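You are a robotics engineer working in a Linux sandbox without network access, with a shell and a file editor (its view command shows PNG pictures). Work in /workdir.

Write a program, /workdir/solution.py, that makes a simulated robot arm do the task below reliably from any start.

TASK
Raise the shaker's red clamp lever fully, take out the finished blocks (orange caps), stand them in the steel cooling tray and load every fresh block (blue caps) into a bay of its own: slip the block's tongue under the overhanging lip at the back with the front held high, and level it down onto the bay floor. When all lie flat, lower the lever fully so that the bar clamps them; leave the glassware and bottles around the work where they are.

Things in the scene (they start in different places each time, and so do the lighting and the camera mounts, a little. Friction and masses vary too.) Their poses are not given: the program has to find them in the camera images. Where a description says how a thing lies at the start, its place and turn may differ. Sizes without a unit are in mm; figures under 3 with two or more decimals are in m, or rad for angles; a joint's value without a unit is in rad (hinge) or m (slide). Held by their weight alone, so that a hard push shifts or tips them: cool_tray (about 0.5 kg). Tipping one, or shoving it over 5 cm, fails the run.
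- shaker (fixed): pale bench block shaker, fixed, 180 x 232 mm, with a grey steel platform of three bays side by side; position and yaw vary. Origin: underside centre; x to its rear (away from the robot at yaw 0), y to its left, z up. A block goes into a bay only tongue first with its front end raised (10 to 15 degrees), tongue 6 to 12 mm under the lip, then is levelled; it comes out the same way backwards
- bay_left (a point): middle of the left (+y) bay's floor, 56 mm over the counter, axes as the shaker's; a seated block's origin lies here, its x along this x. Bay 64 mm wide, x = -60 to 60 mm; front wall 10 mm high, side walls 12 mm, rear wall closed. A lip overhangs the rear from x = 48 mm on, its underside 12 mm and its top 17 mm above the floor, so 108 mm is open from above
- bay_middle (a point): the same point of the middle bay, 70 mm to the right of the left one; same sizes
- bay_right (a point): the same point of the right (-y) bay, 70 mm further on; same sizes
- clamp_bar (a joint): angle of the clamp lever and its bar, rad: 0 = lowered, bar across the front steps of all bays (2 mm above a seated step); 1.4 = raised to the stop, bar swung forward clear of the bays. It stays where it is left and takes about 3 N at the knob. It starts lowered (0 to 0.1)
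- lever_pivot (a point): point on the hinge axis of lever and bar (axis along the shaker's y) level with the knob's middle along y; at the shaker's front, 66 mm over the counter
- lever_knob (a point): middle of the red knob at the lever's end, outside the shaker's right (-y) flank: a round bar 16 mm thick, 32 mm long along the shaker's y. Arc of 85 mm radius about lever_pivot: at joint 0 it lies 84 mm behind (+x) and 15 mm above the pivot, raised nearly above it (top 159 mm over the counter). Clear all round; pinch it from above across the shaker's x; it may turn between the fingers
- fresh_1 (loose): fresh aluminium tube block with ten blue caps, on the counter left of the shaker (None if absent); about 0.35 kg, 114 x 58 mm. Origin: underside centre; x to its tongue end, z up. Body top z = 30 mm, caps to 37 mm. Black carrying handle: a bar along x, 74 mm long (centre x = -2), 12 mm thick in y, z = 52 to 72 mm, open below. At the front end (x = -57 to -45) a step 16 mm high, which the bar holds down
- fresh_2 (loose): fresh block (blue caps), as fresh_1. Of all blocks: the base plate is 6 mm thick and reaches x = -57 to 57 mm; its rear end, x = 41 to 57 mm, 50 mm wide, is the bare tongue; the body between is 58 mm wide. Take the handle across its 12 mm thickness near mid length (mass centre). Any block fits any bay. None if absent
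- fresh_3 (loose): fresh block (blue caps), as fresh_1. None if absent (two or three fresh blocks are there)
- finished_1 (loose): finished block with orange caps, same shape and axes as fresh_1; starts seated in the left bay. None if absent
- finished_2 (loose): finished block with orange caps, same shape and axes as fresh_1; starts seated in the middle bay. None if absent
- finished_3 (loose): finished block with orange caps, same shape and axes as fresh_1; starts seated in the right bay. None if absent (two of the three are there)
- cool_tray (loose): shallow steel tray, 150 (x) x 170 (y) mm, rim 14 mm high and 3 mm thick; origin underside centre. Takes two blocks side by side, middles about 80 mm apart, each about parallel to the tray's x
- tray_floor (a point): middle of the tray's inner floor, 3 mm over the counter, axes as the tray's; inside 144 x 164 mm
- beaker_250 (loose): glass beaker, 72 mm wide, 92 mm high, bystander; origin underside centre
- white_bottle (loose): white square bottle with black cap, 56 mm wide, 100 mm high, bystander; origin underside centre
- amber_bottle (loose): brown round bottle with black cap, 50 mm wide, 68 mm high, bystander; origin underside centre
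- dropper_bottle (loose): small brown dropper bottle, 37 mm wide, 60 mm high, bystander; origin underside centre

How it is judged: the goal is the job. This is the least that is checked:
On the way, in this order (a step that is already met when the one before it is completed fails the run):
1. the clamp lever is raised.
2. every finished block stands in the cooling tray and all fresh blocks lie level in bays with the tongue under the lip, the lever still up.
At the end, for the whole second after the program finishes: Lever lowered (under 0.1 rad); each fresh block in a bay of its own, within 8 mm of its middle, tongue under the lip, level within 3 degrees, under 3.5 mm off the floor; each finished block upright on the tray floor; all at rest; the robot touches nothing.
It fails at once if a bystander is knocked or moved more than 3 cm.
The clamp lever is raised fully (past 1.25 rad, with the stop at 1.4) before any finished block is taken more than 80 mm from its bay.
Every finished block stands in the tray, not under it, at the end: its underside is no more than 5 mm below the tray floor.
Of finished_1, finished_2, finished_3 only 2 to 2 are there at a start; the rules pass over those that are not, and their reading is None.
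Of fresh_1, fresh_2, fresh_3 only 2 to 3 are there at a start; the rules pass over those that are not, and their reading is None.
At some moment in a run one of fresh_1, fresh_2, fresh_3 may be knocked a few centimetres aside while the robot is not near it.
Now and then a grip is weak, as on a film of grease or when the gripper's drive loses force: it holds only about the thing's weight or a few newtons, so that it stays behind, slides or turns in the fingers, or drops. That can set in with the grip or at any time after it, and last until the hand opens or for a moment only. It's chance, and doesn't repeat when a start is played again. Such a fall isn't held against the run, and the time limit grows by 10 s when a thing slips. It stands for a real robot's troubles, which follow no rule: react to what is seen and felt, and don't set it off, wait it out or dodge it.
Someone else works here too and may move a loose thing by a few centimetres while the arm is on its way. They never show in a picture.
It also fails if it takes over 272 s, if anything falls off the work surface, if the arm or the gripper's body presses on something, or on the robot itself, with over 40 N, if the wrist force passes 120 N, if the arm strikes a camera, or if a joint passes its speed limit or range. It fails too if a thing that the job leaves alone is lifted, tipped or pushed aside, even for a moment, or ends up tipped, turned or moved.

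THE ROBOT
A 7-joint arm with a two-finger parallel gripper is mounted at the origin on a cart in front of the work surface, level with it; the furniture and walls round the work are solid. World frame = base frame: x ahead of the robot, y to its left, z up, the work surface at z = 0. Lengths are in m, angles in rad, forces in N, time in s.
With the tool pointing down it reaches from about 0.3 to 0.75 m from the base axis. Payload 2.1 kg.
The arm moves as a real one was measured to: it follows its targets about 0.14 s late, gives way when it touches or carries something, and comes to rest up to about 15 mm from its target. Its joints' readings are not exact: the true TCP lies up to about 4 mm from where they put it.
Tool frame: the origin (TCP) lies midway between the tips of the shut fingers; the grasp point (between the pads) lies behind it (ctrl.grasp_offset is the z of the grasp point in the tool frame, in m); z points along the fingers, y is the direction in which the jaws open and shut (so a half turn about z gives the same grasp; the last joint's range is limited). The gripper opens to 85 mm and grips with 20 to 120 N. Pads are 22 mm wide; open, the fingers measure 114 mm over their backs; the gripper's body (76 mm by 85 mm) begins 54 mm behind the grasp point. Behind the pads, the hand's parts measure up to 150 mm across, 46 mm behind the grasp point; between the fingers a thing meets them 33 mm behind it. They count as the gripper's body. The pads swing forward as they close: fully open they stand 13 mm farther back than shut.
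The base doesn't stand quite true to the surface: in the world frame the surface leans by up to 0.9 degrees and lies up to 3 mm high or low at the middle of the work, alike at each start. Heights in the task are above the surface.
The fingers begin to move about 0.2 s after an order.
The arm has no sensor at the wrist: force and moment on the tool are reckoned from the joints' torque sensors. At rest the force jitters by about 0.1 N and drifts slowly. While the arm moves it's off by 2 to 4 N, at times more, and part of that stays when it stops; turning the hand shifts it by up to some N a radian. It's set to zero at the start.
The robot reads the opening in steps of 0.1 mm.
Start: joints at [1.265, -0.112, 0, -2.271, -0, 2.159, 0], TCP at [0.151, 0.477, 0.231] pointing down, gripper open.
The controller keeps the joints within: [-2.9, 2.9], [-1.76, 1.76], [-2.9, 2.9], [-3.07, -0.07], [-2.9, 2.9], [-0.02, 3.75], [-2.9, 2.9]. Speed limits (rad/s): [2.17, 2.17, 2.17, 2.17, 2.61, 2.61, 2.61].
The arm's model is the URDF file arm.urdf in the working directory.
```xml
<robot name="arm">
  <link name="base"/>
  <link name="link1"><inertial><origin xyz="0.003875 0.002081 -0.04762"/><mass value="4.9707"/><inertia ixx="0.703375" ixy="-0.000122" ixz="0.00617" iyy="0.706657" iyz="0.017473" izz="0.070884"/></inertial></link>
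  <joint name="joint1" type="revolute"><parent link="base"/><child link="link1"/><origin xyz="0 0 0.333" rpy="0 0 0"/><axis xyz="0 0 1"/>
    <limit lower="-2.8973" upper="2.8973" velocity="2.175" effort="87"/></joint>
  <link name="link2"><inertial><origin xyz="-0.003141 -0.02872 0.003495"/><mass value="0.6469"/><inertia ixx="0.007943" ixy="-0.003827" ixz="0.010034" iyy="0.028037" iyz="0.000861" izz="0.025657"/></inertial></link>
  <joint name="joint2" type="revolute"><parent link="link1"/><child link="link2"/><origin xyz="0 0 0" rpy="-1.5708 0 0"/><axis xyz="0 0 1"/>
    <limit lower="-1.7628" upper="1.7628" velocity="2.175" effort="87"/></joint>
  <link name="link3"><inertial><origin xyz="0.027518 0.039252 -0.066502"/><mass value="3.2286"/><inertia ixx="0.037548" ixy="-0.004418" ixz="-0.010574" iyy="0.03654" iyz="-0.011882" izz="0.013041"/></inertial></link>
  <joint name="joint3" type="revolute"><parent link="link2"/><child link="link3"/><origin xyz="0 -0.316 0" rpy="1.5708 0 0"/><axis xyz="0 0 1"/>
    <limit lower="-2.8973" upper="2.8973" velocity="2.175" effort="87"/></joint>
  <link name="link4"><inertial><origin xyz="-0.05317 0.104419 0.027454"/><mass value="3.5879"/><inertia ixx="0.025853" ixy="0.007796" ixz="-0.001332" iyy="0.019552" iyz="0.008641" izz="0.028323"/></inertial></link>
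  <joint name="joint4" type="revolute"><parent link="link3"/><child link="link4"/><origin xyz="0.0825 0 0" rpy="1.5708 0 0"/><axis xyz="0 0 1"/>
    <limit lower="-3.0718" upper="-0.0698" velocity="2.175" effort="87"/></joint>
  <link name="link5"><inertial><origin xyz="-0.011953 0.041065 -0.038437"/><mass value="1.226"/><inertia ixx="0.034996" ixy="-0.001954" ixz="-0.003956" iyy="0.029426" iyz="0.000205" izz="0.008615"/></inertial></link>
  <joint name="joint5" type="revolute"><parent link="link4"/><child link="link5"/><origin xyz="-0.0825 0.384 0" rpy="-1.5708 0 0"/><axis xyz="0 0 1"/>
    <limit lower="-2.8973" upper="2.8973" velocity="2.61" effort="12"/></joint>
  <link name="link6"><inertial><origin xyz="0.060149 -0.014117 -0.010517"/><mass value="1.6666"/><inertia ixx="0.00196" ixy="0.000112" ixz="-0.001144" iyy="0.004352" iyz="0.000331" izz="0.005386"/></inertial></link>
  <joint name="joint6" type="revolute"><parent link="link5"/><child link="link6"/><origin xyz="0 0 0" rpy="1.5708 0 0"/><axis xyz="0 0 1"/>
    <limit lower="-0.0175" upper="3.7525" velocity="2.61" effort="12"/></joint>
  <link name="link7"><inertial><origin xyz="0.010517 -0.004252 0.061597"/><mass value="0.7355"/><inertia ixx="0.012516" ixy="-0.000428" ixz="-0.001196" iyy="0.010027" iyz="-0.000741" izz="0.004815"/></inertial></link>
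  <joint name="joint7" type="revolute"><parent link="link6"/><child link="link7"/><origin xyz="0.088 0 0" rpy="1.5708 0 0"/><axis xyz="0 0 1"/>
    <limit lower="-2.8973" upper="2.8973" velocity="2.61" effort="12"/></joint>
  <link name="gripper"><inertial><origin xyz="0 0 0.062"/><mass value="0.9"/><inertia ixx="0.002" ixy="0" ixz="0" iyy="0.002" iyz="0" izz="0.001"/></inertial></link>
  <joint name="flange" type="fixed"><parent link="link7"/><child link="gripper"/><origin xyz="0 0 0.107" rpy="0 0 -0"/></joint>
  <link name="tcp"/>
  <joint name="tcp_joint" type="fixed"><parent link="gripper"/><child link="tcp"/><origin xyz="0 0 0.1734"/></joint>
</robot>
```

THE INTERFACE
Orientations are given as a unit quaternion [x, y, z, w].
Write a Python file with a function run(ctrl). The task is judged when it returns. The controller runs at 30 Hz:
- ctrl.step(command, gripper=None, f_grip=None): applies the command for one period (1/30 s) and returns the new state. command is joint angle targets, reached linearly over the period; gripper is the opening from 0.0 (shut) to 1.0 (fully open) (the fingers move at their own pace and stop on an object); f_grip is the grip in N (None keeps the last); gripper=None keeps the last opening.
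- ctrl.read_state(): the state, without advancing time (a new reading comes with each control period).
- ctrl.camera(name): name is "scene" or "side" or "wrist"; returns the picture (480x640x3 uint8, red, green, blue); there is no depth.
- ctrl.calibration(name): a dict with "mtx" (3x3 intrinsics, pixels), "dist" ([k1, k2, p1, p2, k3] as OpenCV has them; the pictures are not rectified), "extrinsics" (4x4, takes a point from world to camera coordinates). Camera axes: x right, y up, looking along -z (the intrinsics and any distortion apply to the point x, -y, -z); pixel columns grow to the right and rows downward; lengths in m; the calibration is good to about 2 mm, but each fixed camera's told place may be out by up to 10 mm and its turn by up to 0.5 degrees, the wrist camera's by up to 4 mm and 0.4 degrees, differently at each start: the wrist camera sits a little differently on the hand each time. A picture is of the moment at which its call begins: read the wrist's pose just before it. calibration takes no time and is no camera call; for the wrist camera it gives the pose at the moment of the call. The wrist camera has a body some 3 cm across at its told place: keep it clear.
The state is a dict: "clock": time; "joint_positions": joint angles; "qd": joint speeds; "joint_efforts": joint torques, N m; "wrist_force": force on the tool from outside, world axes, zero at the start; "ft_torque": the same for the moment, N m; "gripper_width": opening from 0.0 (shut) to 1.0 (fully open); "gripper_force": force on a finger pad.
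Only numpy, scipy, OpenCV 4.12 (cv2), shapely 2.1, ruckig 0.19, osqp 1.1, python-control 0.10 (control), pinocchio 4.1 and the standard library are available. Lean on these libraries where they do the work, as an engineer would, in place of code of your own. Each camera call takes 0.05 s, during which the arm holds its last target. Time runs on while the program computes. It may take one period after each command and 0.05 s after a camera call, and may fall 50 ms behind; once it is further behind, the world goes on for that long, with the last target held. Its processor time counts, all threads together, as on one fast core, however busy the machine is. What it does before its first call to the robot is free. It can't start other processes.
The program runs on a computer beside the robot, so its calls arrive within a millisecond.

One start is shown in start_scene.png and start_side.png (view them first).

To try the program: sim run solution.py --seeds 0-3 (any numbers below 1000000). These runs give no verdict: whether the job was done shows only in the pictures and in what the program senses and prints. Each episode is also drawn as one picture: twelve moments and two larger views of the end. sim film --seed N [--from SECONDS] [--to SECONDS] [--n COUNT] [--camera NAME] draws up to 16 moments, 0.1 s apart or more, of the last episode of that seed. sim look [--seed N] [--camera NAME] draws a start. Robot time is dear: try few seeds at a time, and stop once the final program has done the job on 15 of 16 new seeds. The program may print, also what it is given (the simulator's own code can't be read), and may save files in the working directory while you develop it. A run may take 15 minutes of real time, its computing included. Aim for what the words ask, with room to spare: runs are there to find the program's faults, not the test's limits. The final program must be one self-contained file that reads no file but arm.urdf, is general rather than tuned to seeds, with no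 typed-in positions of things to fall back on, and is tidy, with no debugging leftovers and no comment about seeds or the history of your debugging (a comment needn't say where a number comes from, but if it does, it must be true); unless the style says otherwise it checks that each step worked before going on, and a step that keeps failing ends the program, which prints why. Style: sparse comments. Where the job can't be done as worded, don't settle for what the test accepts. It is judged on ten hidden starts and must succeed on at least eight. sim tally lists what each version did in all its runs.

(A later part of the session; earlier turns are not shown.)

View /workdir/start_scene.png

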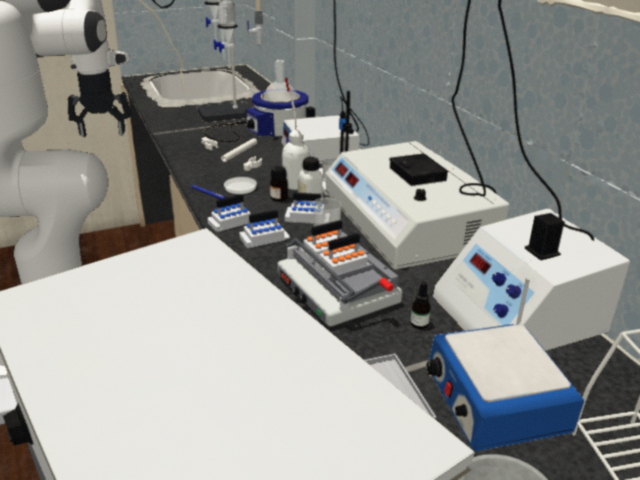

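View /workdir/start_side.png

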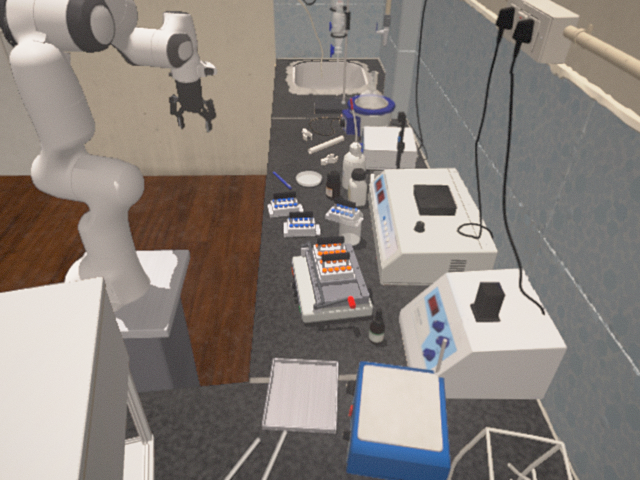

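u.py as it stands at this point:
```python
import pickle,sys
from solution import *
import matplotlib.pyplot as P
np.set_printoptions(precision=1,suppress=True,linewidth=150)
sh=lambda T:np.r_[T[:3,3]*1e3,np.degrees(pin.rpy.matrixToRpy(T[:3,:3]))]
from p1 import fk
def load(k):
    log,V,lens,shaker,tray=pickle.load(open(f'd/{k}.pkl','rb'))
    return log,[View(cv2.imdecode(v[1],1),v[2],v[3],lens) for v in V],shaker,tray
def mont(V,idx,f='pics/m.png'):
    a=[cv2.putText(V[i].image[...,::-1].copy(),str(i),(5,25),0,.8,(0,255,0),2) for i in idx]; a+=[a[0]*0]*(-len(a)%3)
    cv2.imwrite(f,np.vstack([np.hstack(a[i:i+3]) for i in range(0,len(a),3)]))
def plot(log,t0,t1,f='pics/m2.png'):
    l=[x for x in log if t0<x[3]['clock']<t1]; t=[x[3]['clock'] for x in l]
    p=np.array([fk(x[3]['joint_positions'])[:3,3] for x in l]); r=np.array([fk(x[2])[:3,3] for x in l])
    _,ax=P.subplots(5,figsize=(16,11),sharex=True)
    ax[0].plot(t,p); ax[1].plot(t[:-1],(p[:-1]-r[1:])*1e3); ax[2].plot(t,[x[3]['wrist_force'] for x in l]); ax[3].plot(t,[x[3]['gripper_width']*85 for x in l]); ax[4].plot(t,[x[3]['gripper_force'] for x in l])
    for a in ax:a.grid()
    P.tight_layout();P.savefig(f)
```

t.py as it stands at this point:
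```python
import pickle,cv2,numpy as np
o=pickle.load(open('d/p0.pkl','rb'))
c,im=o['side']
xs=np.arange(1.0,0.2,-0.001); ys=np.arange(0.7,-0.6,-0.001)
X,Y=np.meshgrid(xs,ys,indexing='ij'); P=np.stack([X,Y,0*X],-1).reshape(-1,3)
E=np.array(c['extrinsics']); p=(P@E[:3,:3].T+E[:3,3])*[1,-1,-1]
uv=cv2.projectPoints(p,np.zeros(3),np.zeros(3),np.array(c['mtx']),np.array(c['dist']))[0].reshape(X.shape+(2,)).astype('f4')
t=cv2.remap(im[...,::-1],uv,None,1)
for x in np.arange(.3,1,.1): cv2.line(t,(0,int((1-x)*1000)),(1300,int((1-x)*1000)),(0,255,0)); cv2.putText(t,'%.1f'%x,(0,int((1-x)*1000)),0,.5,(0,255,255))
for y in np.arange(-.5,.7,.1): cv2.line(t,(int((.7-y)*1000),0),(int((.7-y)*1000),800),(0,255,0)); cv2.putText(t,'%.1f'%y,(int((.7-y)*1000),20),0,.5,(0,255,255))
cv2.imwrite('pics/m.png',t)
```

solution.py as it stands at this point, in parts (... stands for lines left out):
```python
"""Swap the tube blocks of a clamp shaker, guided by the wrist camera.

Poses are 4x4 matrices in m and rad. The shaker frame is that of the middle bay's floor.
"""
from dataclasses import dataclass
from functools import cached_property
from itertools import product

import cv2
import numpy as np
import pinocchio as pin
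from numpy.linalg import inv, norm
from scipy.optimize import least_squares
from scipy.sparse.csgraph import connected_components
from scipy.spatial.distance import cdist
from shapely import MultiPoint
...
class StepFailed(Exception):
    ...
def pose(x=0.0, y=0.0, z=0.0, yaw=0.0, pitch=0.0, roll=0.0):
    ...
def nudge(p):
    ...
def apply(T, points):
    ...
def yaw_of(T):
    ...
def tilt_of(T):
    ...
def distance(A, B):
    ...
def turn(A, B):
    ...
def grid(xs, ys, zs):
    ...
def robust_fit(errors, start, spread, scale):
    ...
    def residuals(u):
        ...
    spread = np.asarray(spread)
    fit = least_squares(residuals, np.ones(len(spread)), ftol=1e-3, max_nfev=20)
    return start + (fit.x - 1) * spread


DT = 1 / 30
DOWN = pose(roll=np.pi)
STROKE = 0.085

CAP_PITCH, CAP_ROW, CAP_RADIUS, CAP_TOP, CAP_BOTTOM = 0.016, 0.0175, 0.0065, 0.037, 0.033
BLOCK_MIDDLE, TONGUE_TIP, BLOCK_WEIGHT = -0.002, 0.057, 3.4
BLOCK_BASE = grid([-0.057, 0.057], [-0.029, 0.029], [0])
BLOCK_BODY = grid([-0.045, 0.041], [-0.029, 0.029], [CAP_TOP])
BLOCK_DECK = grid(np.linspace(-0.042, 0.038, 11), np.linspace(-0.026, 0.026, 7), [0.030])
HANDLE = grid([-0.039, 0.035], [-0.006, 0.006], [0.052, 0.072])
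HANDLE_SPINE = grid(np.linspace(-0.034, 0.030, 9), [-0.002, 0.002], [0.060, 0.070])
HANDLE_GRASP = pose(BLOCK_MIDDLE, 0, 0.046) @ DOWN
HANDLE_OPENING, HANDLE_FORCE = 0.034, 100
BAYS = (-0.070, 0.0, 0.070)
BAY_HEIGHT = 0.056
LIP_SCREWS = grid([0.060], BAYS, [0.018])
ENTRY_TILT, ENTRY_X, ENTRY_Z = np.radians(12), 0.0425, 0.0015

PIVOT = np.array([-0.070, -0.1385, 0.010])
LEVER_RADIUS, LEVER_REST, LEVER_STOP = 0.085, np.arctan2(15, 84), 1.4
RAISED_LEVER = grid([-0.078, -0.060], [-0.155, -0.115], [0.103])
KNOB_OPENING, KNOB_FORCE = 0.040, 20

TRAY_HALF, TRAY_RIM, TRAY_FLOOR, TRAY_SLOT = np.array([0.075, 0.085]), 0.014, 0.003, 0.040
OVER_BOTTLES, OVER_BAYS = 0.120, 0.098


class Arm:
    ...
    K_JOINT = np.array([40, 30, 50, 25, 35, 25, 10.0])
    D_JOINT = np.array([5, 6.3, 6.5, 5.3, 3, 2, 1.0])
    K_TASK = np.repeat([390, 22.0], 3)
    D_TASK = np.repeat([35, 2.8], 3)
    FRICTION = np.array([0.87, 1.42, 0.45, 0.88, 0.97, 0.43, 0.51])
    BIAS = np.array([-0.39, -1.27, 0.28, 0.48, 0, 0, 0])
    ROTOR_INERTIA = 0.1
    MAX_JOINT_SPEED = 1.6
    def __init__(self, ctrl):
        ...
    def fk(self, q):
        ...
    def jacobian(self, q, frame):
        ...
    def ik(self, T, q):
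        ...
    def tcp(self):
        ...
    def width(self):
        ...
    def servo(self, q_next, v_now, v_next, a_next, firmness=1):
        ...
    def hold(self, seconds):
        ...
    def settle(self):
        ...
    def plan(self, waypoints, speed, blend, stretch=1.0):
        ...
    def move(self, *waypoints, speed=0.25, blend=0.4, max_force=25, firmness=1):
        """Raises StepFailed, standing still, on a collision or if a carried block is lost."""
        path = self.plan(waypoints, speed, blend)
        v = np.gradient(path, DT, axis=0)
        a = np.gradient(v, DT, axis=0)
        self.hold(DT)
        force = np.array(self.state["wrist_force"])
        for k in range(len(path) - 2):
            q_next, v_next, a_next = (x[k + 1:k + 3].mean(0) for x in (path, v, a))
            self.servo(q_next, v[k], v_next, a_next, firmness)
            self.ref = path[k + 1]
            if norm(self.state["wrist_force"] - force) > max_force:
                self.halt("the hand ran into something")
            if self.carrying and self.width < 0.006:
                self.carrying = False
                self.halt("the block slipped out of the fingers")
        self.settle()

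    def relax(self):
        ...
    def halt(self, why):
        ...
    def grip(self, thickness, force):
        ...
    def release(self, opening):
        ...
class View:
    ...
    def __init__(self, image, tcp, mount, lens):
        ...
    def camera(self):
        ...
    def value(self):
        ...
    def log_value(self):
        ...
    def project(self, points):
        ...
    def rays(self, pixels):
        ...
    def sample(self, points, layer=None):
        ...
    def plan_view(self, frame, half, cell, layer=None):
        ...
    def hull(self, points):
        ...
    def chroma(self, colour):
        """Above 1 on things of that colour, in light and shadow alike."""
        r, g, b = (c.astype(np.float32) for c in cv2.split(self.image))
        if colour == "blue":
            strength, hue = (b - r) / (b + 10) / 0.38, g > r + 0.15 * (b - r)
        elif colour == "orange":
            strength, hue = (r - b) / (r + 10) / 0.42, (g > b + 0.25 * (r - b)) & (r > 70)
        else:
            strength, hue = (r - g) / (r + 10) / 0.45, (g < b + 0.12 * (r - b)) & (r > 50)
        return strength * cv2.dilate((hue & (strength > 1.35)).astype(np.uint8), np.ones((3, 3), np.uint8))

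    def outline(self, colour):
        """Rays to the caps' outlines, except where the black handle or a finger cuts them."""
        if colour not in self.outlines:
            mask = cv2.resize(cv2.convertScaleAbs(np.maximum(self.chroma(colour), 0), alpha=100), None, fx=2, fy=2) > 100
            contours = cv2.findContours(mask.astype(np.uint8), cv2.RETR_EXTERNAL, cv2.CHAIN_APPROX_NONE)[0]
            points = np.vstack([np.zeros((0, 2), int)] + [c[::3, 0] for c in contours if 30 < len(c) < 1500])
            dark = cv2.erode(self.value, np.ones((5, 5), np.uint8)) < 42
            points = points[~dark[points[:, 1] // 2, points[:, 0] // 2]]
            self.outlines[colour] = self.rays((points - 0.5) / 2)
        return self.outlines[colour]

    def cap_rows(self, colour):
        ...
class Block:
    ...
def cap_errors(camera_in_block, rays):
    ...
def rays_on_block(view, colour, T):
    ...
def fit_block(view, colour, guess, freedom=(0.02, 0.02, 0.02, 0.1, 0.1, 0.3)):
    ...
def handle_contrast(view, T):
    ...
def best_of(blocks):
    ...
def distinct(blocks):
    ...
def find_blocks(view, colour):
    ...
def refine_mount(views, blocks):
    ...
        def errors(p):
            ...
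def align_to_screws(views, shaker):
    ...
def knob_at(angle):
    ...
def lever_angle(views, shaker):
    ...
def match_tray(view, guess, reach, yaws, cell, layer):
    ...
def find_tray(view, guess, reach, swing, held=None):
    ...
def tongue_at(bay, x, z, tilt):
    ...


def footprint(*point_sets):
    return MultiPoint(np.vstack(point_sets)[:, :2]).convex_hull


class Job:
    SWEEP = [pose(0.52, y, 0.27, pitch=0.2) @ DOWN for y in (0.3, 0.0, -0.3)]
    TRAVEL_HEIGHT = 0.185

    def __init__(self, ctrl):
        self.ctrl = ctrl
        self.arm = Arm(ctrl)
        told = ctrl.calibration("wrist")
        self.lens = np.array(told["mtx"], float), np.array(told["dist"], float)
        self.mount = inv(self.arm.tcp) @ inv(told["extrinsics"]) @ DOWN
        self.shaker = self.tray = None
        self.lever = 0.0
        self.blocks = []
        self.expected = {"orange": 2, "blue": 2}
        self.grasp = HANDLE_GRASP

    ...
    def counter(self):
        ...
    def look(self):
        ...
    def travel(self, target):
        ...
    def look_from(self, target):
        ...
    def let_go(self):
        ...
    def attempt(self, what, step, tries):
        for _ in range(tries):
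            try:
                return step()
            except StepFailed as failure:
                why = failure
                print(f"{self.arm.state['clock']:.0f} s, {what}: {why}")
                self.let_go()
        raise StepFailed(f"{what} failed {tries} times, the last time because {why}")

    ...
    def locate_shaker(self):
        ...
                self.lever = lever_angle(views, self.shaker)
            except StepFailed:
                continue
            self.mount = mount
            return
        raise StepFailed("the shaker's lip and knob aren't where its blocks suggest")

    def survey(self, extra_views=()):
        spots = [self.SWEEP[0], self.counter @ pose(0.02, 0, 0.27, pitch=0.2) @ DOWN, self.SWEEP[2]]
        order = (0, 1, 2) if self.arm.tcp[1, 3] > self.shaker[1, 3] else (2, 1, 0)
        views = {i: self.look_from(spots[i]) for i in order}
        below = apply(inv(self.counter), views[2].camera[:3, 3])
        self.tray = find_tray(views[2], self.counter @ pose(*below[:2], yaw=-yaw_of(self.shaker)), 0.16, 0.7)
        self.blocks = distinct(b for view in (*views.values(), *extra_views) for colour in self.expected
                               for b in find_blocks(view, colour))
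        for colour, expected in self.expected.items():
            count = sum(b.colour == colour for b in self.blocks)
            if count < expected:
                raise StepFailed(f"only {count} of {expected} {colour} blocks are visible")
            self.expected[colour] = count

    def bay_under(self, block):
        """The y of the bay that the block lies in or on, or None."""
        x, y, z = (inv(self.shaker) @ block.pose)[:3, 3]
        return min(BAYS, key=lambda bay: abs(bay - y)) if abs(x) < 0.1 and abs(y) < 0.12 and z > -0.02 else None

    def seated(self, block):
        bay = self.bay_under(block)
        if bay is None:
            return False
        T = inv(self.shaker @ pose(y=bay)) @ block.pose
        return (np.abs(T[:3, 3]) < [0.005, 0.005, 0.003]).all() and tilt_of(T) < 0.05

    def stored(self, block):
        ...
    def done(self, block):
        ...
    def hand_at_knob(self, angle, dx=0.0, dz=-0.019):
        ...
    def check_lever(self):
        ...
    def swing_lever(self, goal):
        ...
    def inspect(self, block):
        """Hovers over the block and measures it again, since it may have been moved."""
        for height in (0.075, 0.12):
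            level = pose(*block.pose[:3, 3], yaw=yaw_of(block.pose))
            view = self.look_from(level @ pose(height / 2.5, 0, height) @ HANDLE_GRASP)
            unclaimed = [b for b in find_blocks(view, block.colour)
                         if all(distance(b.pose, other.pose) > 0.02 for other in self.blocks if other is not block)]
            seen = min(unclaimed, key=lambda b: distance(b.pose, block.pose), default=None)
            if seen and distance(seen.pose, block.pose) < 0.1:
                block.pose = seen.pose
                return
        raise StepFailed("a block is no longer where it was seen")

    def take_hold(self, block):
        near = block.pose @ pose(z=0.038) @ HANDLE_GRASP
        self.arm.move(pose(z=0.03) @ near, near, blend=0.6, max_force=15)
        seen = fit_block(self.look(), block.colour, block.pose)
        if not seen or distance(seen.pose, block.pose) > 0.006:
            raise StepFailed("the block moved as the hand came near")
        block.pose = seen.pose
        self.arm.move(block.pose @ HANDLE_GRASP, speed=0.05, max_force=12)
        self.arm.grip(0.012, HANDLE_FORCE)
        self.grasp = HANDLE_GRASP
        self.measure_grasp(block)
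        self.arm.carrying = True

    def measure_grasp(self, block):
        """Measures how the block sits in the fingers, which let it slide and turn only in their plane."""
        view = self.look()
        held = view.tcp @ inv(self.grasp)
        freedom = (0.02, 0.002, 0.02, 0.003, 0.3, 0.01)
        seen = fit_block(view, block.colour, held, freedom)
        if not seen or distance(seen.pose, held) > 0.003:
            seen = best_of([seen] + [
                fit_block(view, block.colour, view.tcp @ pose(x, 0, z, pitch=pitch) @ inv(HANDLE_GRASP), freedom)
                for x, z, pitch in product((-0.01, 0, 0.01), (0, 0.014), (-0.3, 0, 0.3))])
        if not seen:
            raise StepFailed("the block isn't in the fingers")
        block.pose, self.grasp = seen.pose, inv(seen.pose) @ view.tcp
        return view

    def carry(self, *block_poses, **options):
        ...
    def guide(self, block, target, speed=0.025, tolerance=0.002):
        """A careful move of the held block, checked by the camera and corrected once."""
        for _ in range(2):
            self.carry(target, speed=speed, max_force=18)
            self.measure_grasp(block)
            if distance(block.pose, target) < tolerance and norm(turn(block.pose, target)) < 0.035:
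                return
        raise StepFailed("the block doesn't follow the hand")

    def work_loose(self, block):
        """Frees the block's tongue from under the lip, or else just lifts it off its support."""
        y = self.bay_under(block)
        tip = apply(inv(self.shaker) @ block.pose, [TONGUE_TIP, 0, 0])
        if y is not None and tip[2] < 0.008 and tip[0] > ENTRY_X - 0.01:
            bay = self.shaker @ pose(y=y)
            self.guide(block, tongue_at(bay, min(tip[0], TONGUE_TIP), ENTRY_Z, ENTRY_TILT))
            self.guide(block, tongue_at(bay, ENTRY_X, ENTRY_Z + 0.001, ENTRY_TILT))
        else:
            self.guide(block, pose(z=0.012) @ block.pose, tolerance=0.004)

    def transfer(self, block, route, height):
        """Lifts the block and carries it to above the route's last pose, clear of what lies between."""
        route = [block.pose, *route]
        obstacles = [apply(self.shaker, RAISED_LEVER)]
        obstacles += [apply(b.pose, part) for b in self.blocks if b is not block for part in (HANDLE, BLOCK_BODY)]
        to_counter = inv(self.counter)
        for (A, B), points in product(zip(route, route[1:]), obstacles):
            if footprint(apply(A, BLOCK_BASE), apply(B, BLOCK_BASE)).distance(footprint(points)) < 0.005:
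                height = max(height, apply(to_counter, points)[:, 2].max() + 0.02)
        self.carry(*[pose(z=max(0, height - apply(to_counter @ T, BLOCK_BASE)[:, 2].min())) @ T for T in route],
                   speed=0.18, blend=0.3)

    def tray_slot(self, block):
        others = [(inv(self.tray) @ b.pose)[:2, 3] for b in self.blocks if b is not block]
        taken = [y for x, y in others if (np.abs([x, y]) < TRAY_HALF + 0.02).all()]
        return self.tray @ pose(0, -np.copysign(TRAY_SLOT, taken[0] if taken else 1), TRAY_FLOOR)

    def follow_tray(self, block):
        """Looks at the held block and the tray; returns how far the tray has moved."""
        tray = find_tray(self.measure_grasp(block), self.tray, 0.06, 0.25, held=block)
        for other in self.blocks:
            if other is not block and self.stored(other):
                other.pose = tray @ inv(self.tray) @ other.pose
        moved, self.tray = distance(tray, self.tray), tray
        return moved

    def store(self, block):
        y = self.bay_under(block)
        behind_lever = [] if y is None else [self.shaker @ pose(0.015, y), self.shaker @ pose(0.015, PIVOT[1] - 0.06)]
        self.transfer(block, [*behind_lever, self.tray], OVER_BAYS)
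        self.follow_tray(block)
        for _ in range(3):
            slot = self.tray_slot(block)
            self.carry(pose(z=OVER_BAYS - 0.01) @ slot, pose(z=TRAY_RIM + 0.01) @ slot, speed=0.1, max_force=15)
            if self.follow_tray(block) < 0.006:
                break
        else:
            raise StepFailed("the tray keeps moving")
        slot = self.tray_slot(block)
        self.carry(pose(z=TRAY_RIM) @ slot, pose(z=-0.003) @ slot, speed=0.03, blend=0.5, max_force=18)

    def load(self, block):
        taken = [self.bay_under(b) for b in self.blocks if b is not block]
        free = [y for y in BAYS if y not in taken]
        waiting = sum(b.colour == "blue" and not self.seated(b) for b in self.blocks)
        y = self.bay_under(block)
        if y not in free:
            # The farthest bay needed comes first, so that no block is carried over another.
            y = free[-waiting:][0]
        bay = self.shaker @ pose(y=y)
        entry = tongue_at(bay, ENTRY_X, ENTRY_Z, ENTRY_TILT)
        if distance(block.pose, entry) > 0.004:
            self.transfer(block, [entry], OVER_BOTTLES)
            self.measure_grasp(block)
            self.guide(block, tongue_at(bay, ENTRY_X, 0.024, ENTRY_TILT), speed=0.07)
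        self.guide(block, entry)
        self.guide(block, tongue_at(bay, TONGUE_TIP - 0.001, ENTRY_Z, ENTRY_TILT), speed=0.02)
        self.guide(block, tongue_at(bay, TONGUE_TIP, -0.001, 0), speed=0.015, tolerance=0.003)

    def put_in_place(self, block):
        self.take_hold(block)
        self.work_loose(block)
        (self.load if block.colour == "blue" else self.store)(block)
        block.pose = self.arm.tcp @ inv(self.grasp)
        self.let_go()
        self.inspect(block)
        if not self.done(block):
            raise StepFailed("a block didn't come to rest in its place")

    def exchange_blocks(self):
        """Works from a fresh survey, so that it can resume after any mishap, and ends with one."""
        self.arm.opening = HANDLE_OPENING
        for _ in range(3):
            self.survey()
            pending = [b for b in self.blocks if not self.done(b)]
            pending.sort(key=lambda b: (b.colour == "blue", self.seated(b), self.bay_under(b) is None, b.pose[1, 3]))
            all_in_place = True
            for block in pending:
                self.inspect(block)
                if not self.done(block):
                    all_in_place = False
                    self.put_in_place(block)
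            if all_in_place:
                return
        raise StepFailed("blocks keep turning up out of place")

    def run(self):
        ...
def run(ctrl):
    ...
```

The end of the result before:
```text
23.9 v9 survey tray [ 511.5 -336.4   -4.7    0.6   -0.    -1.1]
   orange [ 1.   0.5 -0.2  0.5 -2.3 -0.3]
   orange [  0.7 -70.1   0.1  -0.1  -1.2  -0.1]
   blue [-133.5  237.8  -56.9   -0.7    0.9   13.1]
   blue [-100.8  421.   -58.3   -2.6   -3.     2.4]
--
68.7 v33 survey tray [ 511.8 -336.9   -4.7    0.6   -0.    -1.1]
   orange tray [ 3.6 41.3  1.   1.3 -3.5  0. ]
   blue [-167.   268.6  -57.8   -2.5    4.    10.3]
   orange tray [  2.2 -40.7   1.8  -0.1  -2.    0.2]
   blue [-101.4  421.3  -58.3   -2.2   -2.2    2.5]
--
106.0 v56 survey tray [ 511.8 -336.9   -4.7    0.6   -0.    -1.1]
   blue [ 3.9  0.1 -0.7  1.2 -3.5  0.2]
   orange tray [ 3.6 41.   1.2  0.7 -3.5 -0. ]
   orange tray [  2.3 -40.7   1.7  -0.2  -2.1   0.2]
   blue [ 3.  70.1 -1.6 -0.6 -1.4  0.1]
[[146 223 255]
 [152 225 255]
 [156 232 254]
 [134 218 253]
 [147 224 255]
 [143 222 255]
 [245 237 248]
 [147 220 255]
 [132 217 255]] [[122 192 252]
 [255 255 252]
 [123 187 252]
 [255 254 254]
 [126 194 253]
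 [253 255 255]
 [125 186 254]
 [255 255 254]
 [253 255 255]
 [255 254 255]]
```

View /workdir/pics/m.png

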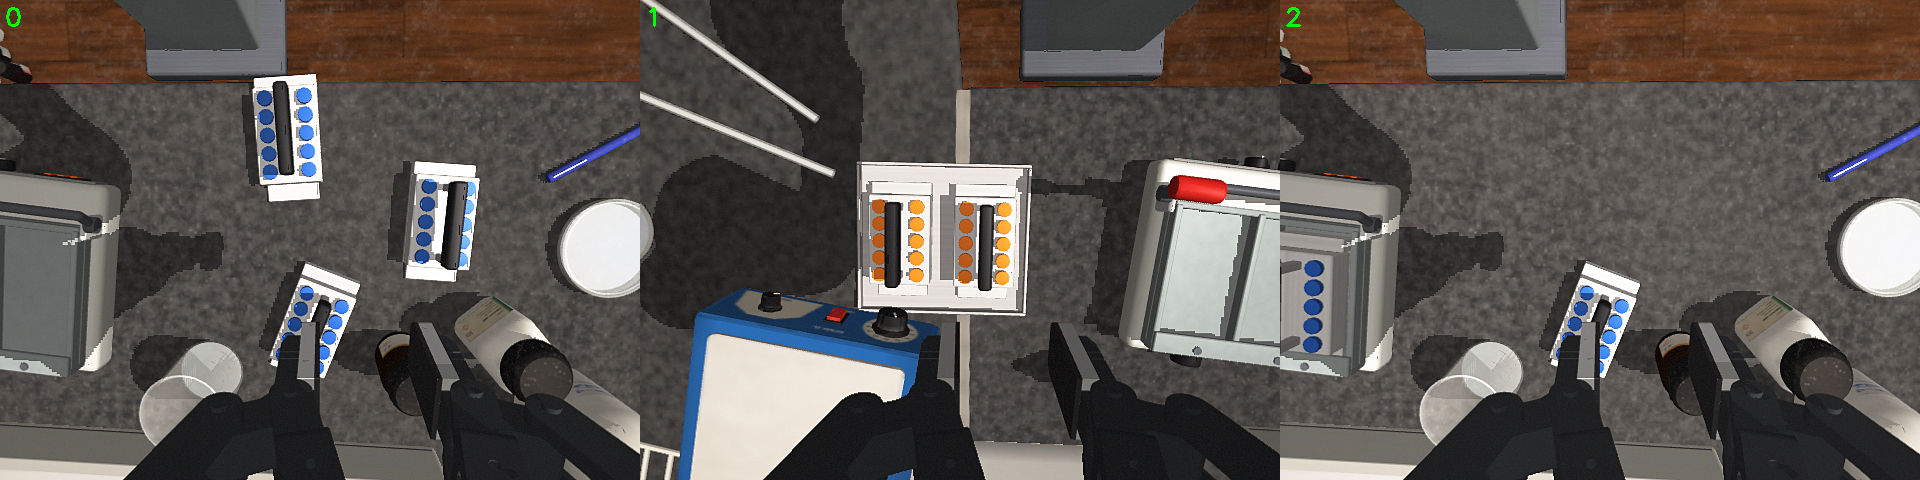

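```bash
cd /workdir; cat > cnt.py <<'E'
from u import *
import time
for k in sys.argv[1:]:
    _,V,s,_=load(k); t=time.time()
    B=[[b for c in ('blue','orange') for b in find_blocks(v,c)] for v in V]
    print(k,''.join(str(len(b)) for b in B),round(sum(x.support for b in B for x in b)),round(time.time()-t,1))
E
OMP_NUM_THREADS=1 python3 cnt.py 45313 21 98779 71249; python3 - <<'E'
s=open('solution.py').read()
def R(a,b):
    global s
    assert s.count(a)==1,a
    s=s.replace(a,b)
def B(a,b,c):
    global s
    i=s.index(a); j=s.index(b,i); s=s[:i]+c+s[j:]
B('        """Above 1 on things','    def outline(','''        """Above 1 on things of that colour, in glare and shadow alike."""
        r, g, b = (c.astype(np.float32) for c in cv2.split(self.image))
        if colour == "blue":
            high, low, hue = b, r, (g > r + 0.15 * (b - r)) & (r < 0.8 * b)
        elif colour == "orange":
            high, low, hue = r, b, (g > b + 0.25 * (r - b)) & (b < 0.62 * r) & (r > 70)
        else:
            high, low, hue = r, g, (g < b + 0.12 * (r - b)) & (g < 0.5 * r)
        saturation = (high - low) / (high + 10)
        peak = cv2.dilate(saturation * (hue & (high - low > 40)), np.ones((5, 5), np.uint8))
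        return np.where(peak > 0, saturation / (0.05 + 0.45 * peak), 0)

''')
R('''        force = np.array(self.state["wrist_force"])
''','''        force, pressed = np.array(self.state["wrist_force"]), 0
''')
R('''            if norm(self.state["wrist_force"] - force) > max_force:
''','''            pressed = pressed + 1 if norm(self.state["wrist_force"] - force) > max_force else 0
            if pressed > 1:
''')
R("STROKE = 0.085\n","""STROKE = 0.085
HAND_PARTS = (grid([-0.014, 0.014], [-0.045, 0.045], [0, -0.050]),
              grid([-0.020, 0.020], [-0.072, 0.072], [-0.050, -0.110]),
              grid([-0.038, 0.038], [-0.043, 0.043], [-0.073, -0.125]))
""")
R("RAISED_LEVER = grid([-0.078, -0.060]","RAISED_LEVER = grid([-0.078, -0.062]")
R("""    SWEEP = [pose(0.52, y, 0.27, pitch=0.2) @ DOWN for y in (0.3, 0.0, -0.3)]
""","""    # Overlapping views of all the bench within reach, from left to right.
    SWEEP = [pose(x, y, 0.27, pitch=0.15) @ DOWN
             for x, y in ((0.57, 0.36), (0.50, 0.30), (0.59, 0.19), (0.57, 0.0), (0.53, -0.30))]
""")
R("        self.blocks = []\n","        self.blocks = []\n        self.sweep_shifts = cycle(pose(x, y) for x, y in ((0, 0), (0.015, -0.035), (-0.03, 0.035)))\n")
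R("import product","import cycle, product")
R("from dataclasses","from contextlib import suppress\nfrom dataclasses")
B("    def survey(","        for colour, expected in",'''    def survey(self):
        shift = next(self.sweep_shifts)
        order = 1 if self.arm.tcp[1, 3] > self.shaker[1, 3] else -1
        views = [self.look_from(shift @ spot) for spot in self.SWEEP[::order]][::order]
        below = apply(inv(self.counter), views[-1].camera[:3, 3])
        self.tray = find_tray(views[-1], self.counter @ pose(*below[:2], yaw=-yaw_of(self.shaker)), 0.16, 0.7)
        self.blocks = distinct(b for view, colour in product(views, self.expected) for b in find_blocks(view, colour))
''')
R('''        for height in (0.075, 0.12):
            level = pose(*block.pose[:3, 3], yaw=yaw_of(block.pose))
            view = self.look_from(level @ pose(height / 2.5, 0, height) @ HANDLE_GRASP)
''','''        above = pose(*block.pose[:2, 3], max(self.TRAVEL_HEIGHT, block.pose[2, 3] + 0.12), yaw=yaw_of(block.pose))
        for offset in (pose(0.035), pose(0.06, 0.02, 0.05)):
            view = self.look_from(above @ offset @ DOWN)
''')
B("    def take_hold(","    def measure_grasp(",'''    def take_hold(self, block, grasp):
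        near = block.pose @ pose(z=0.04) @ grasp
        self.arm.move(pose(z=self.arm.tcp[2, 3] - near[2, 3]) @ near, near, speed=0.12, max_force=15)
        seen = fit_block(self.look(), block.colour, block.pose)
        if not seen or distance(seen.pose, block.pose) > 0.007:
            raise StepFailed("the block moved as the hand came near")
        block.pose = seen.pose
        self.arm.move(block.pose @ grasp, speed=0.05, max_force=12)
        self.arm.grip(0.012, HANDLE_FORCE)
        self.grasp = grasp
        self.measure_grasp(block)
        self.arm.carrying = True

''')
R('''        """A careful move of the held block, checked by the camera and corrected once."""
        for _ in range(2):
            self.carry(target, speed=speed, max_force=18)
            self.measure_grasp(block)
''','''        """A careful move of the held block, checked by the camera and corrected once."""
        for _ in range(2):
            before = self.grasp
            self.carry(target, speed=speed, max_force=18)
            self.measure_grasp(block)
            if distance(before, self.grasp) > 0.007:
                raise StepFailed("the block slides in the fingers")
''')
B("        self.carry(*[pose(z=max(0, height","    def follow_tray(",'''        raised = [pose(z=max(0, height - apply(to_counter @ T, BLOCK_BASE)[:, 2].min())) @ T for T in route]
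        try:
            self.carry(*raised, speed=0.18, blend=0.3)
        except StepFailed:
            if self.arm.carrying:
                self.carry(raised[0], speed=0.1)
            raise

    def set_down(self):
        """Lowers the held block until it meets whatever is below."""
        held = self.arm.tcp @ inv(self.grasp)
        height = apply(inv(self.counter) @ held, BLOCK_BASE)[:, 2].min()
        over_shaker = self.bay_under(held) is not None
        with suppress(StepFailed):
            self.carry(pose(z=BAY_HEIGHT * over_shaker - height) @ held, speed=0.04, max_force=8)

    def lever_clearance(self, T, grasp):
        """Gap, seen from above, between the raised lever and a block at T with the hand on it."""
        parts = [apply(T, BLOCK_BASE)] + [apply(T @ grasp, part) for part in HAND_PARTS]
        return min(footprint(part).distance(footprint(apply(self.shaker, RAISED_LEVER))) for part in parts)

    def tray_slot(self, block, grasps):
        """A free place in the tray and a grasp for it, as plain as the nearness of the lever allows."""
        others = [(inv(self.tray) @ b.pose)[:2, 3] for b in self.blocks if b is not block]
        taken = [y for x, y in others if (np.abs([x, y]) < TRAY_HALF + 0.02).all()]
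        neighbour = taken[0] if taken else TRAY_SLOT
        offsets = [y for y in (TRAY_SLOT, 0.036, 0.031) if y + abs(neighbour) > 0.068] or [0.046]

        def cost(option):
            x, y, grasp = option
            shortfall = max(0, 0.012 - self.lever_clearance(self.tray @ pose(x, y), grasp))
            return 10 * shortfall + abs(x) + abs(abs(y) - TRAY_SLOT) + 0.04 * norm(turn(HANDLE_GRASP, grasp))

        x, y, grasp = min(product((0, -0.008, 0.008), -np.copysign(offsets, neighbour), grasps), key=cost)
        return self.tray @ pose(x, y, TRAY_FLOOR), grasp

''')
B("        self.transfer(block, [*behind_lever","    def load(",'''        slot, _ = self.tray_slot(block, [self.grasp])
        self.transfer(block, [*behind_lever, slot], OVER_BAYS)
        self.follow_tray(block)
        for _ in range(3):
            slot, _ = self.tray_slot(block, [self.grasp])
            self.carry(pose(z=OVER_BAYS - 0.01) @ slot, pose(z=TRAY_RIM + 0.01) @ slot, speed=0.1, max_force=15)
            if self.follow_tray(block) < 0.006:
                break
        else:
            raise StepFailed("the tray keeps moving")
        slot, _ = self.tray_slot(block, [self.grasp])
        self.carry(pose(z=TRAY_RIM) @ slot, pose(z=-0.002) @ slot, speed=0.02, blend=0.5, max_force=18)

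''')
R("speed=0.015, tolerance=0.003)","speed=0.015, tolerance=0.0045)")
R('''        self.take_hold(block)
        self.work_loose(block)
        (self.load if block.colour == "blue" else self.store)(block)
''','''        if block.colour == "blue":
            grasp, deliver = HANDLE_GRASP, self.load
        else:
            leaning = [HANDLE_GRASP @ pose(pitch=lean) for lean in np.linspace(-0.3, 0.3, 7)]
            grasp, deliver = self.tray_slot(block, leaning)[1], self.store
        self.take_hold(block, grasp)
        self.work_loose(block)
        deliver(block)
''')
R('''{why}")
                self.let_go()''','''{why}")
                if self.arm.carrying:
                    self.set_down()
                with suppress(StepFailed):
                    self.let_go()''')
R('''    def bay_under(self, block):
        """The y of the bay that the block lies in or on, or None."""
        x, y, z = (inv(self.shaker) @ block.pose)[:3, 3]''','''    def bay_under(self, T):
        """The y of the bay that a block at T is in or over, or None."""
        x, y, z = (inv(self.shaker) @ T)[:3, 3]''')
s=s.replace("bay_under(block)","bay_under(block.pose)").replace("bay_under(b)","bay_under(b.pose)")
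open('solution.py','w').write(s)
E
OMP_NUM_THREADS=1 python3 cnt.py 45313 21 98779 71249
python3 -c "
from u import *
j=Job.__new__(Job); j.shaker=np.eye(4)
for y in (-.25,-.23,-.215):
  for x in (-.11,-.09,-.07,-.05,-.03):
    j.tray=pose(x,y,-.056); j.blocks=[Block('o',j.tray@pose(y=-.04))]
    s,g=j.tray_slot(None,[HANDLE_GRASP @ pose(pitch=lean) for lean in np.linspace(-0.3, 0.3, 7)]); print(x,y,sh(inv(j.tray)@s)[:2],sh(g@DOWN)[4].round(),round(j.lever_clearance(s,g)*1e3,1))
"
for s in $(seq 5 20); do sim look --seed $s --camera side; done >/dev/null; python3 -c "
import cv2,numpy as np,glob,os
f=sorted(glob.glob('pics/look_*'),key=os.path.getmtime)[-16:]
a=[cv2.putText(cv2.resize(cv2.imread(x)[140:460,220:440],None,fx=1.4,fy=1.4),str(i+5),(3,20),0,.7,(0,255,0),2) for i,x in enumerate(f)]; a+=[a[0]*0]*2
cv2.imwrite('pics/m.png',np.vstack([np.hstack(a[i:i+6]) for i in (0,6,12)]))"
```

View /workdir/pics/m.png

```text
45313 33221101342100000122011011231100100001110011011211002201131323313 20918 4.9
21 322211212221110001110000122100021211000000012100110112032220 17479 2.9
98779 222211112112112112112221110001110000121100000001110011011203202 18412 3.1
71249 3222111133110000012200001211001000003221110011011211002212130432311 20512 4.4
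45313 33221101342100000122000012232100100001110011011211002201131423313 21295 5.3
21 322211112221110001110000122100021211000000012100110112032220 16809 3.2
98779 222211112112112112112221110001110000121100000001110011011203202 18157 3.5
71249 3222111133210000012200001211001000003221110011011211002212130432311 20586 4.5
-0.11 -0.25 [ 0. 40.] -0.0 12.0
-0.09 -0.25 [-8. 40.] -11.0 12.0
-0.07 -0.25 [ 0. 40.] -0.0 0.0
-0.05 -0.25 [ 8. 36.] 17.0 13.7
-0.03 -0.25 [ 0. 40.] 6.0 12.0
-0.11 -0.23 [ 0. 31.] -17.0 15.0
-0.09 -0.23 [-8. 36.] -17.0 7.3
-0.07 -0.23 [ 0. 40.] -0.0 0.0
-0.05 -0.23 [ 8. 40.] 17.0 3.3
-0.03 -0.23 [ 0. 31.] 17.0 15.0
-0.11 -0.215 [ 0. 40.] -0.0 0.0
-0.09 -0.215 [ 0. 40.] -0.0 0.0
-0.07 -0.215 [ 0. 40.] -0.0 0.0
-0.05 -0.215 [ 0. 40.] -0.0 0.0
-0.03 -0.215 [ 0. 40.] -0.0 0.0
```

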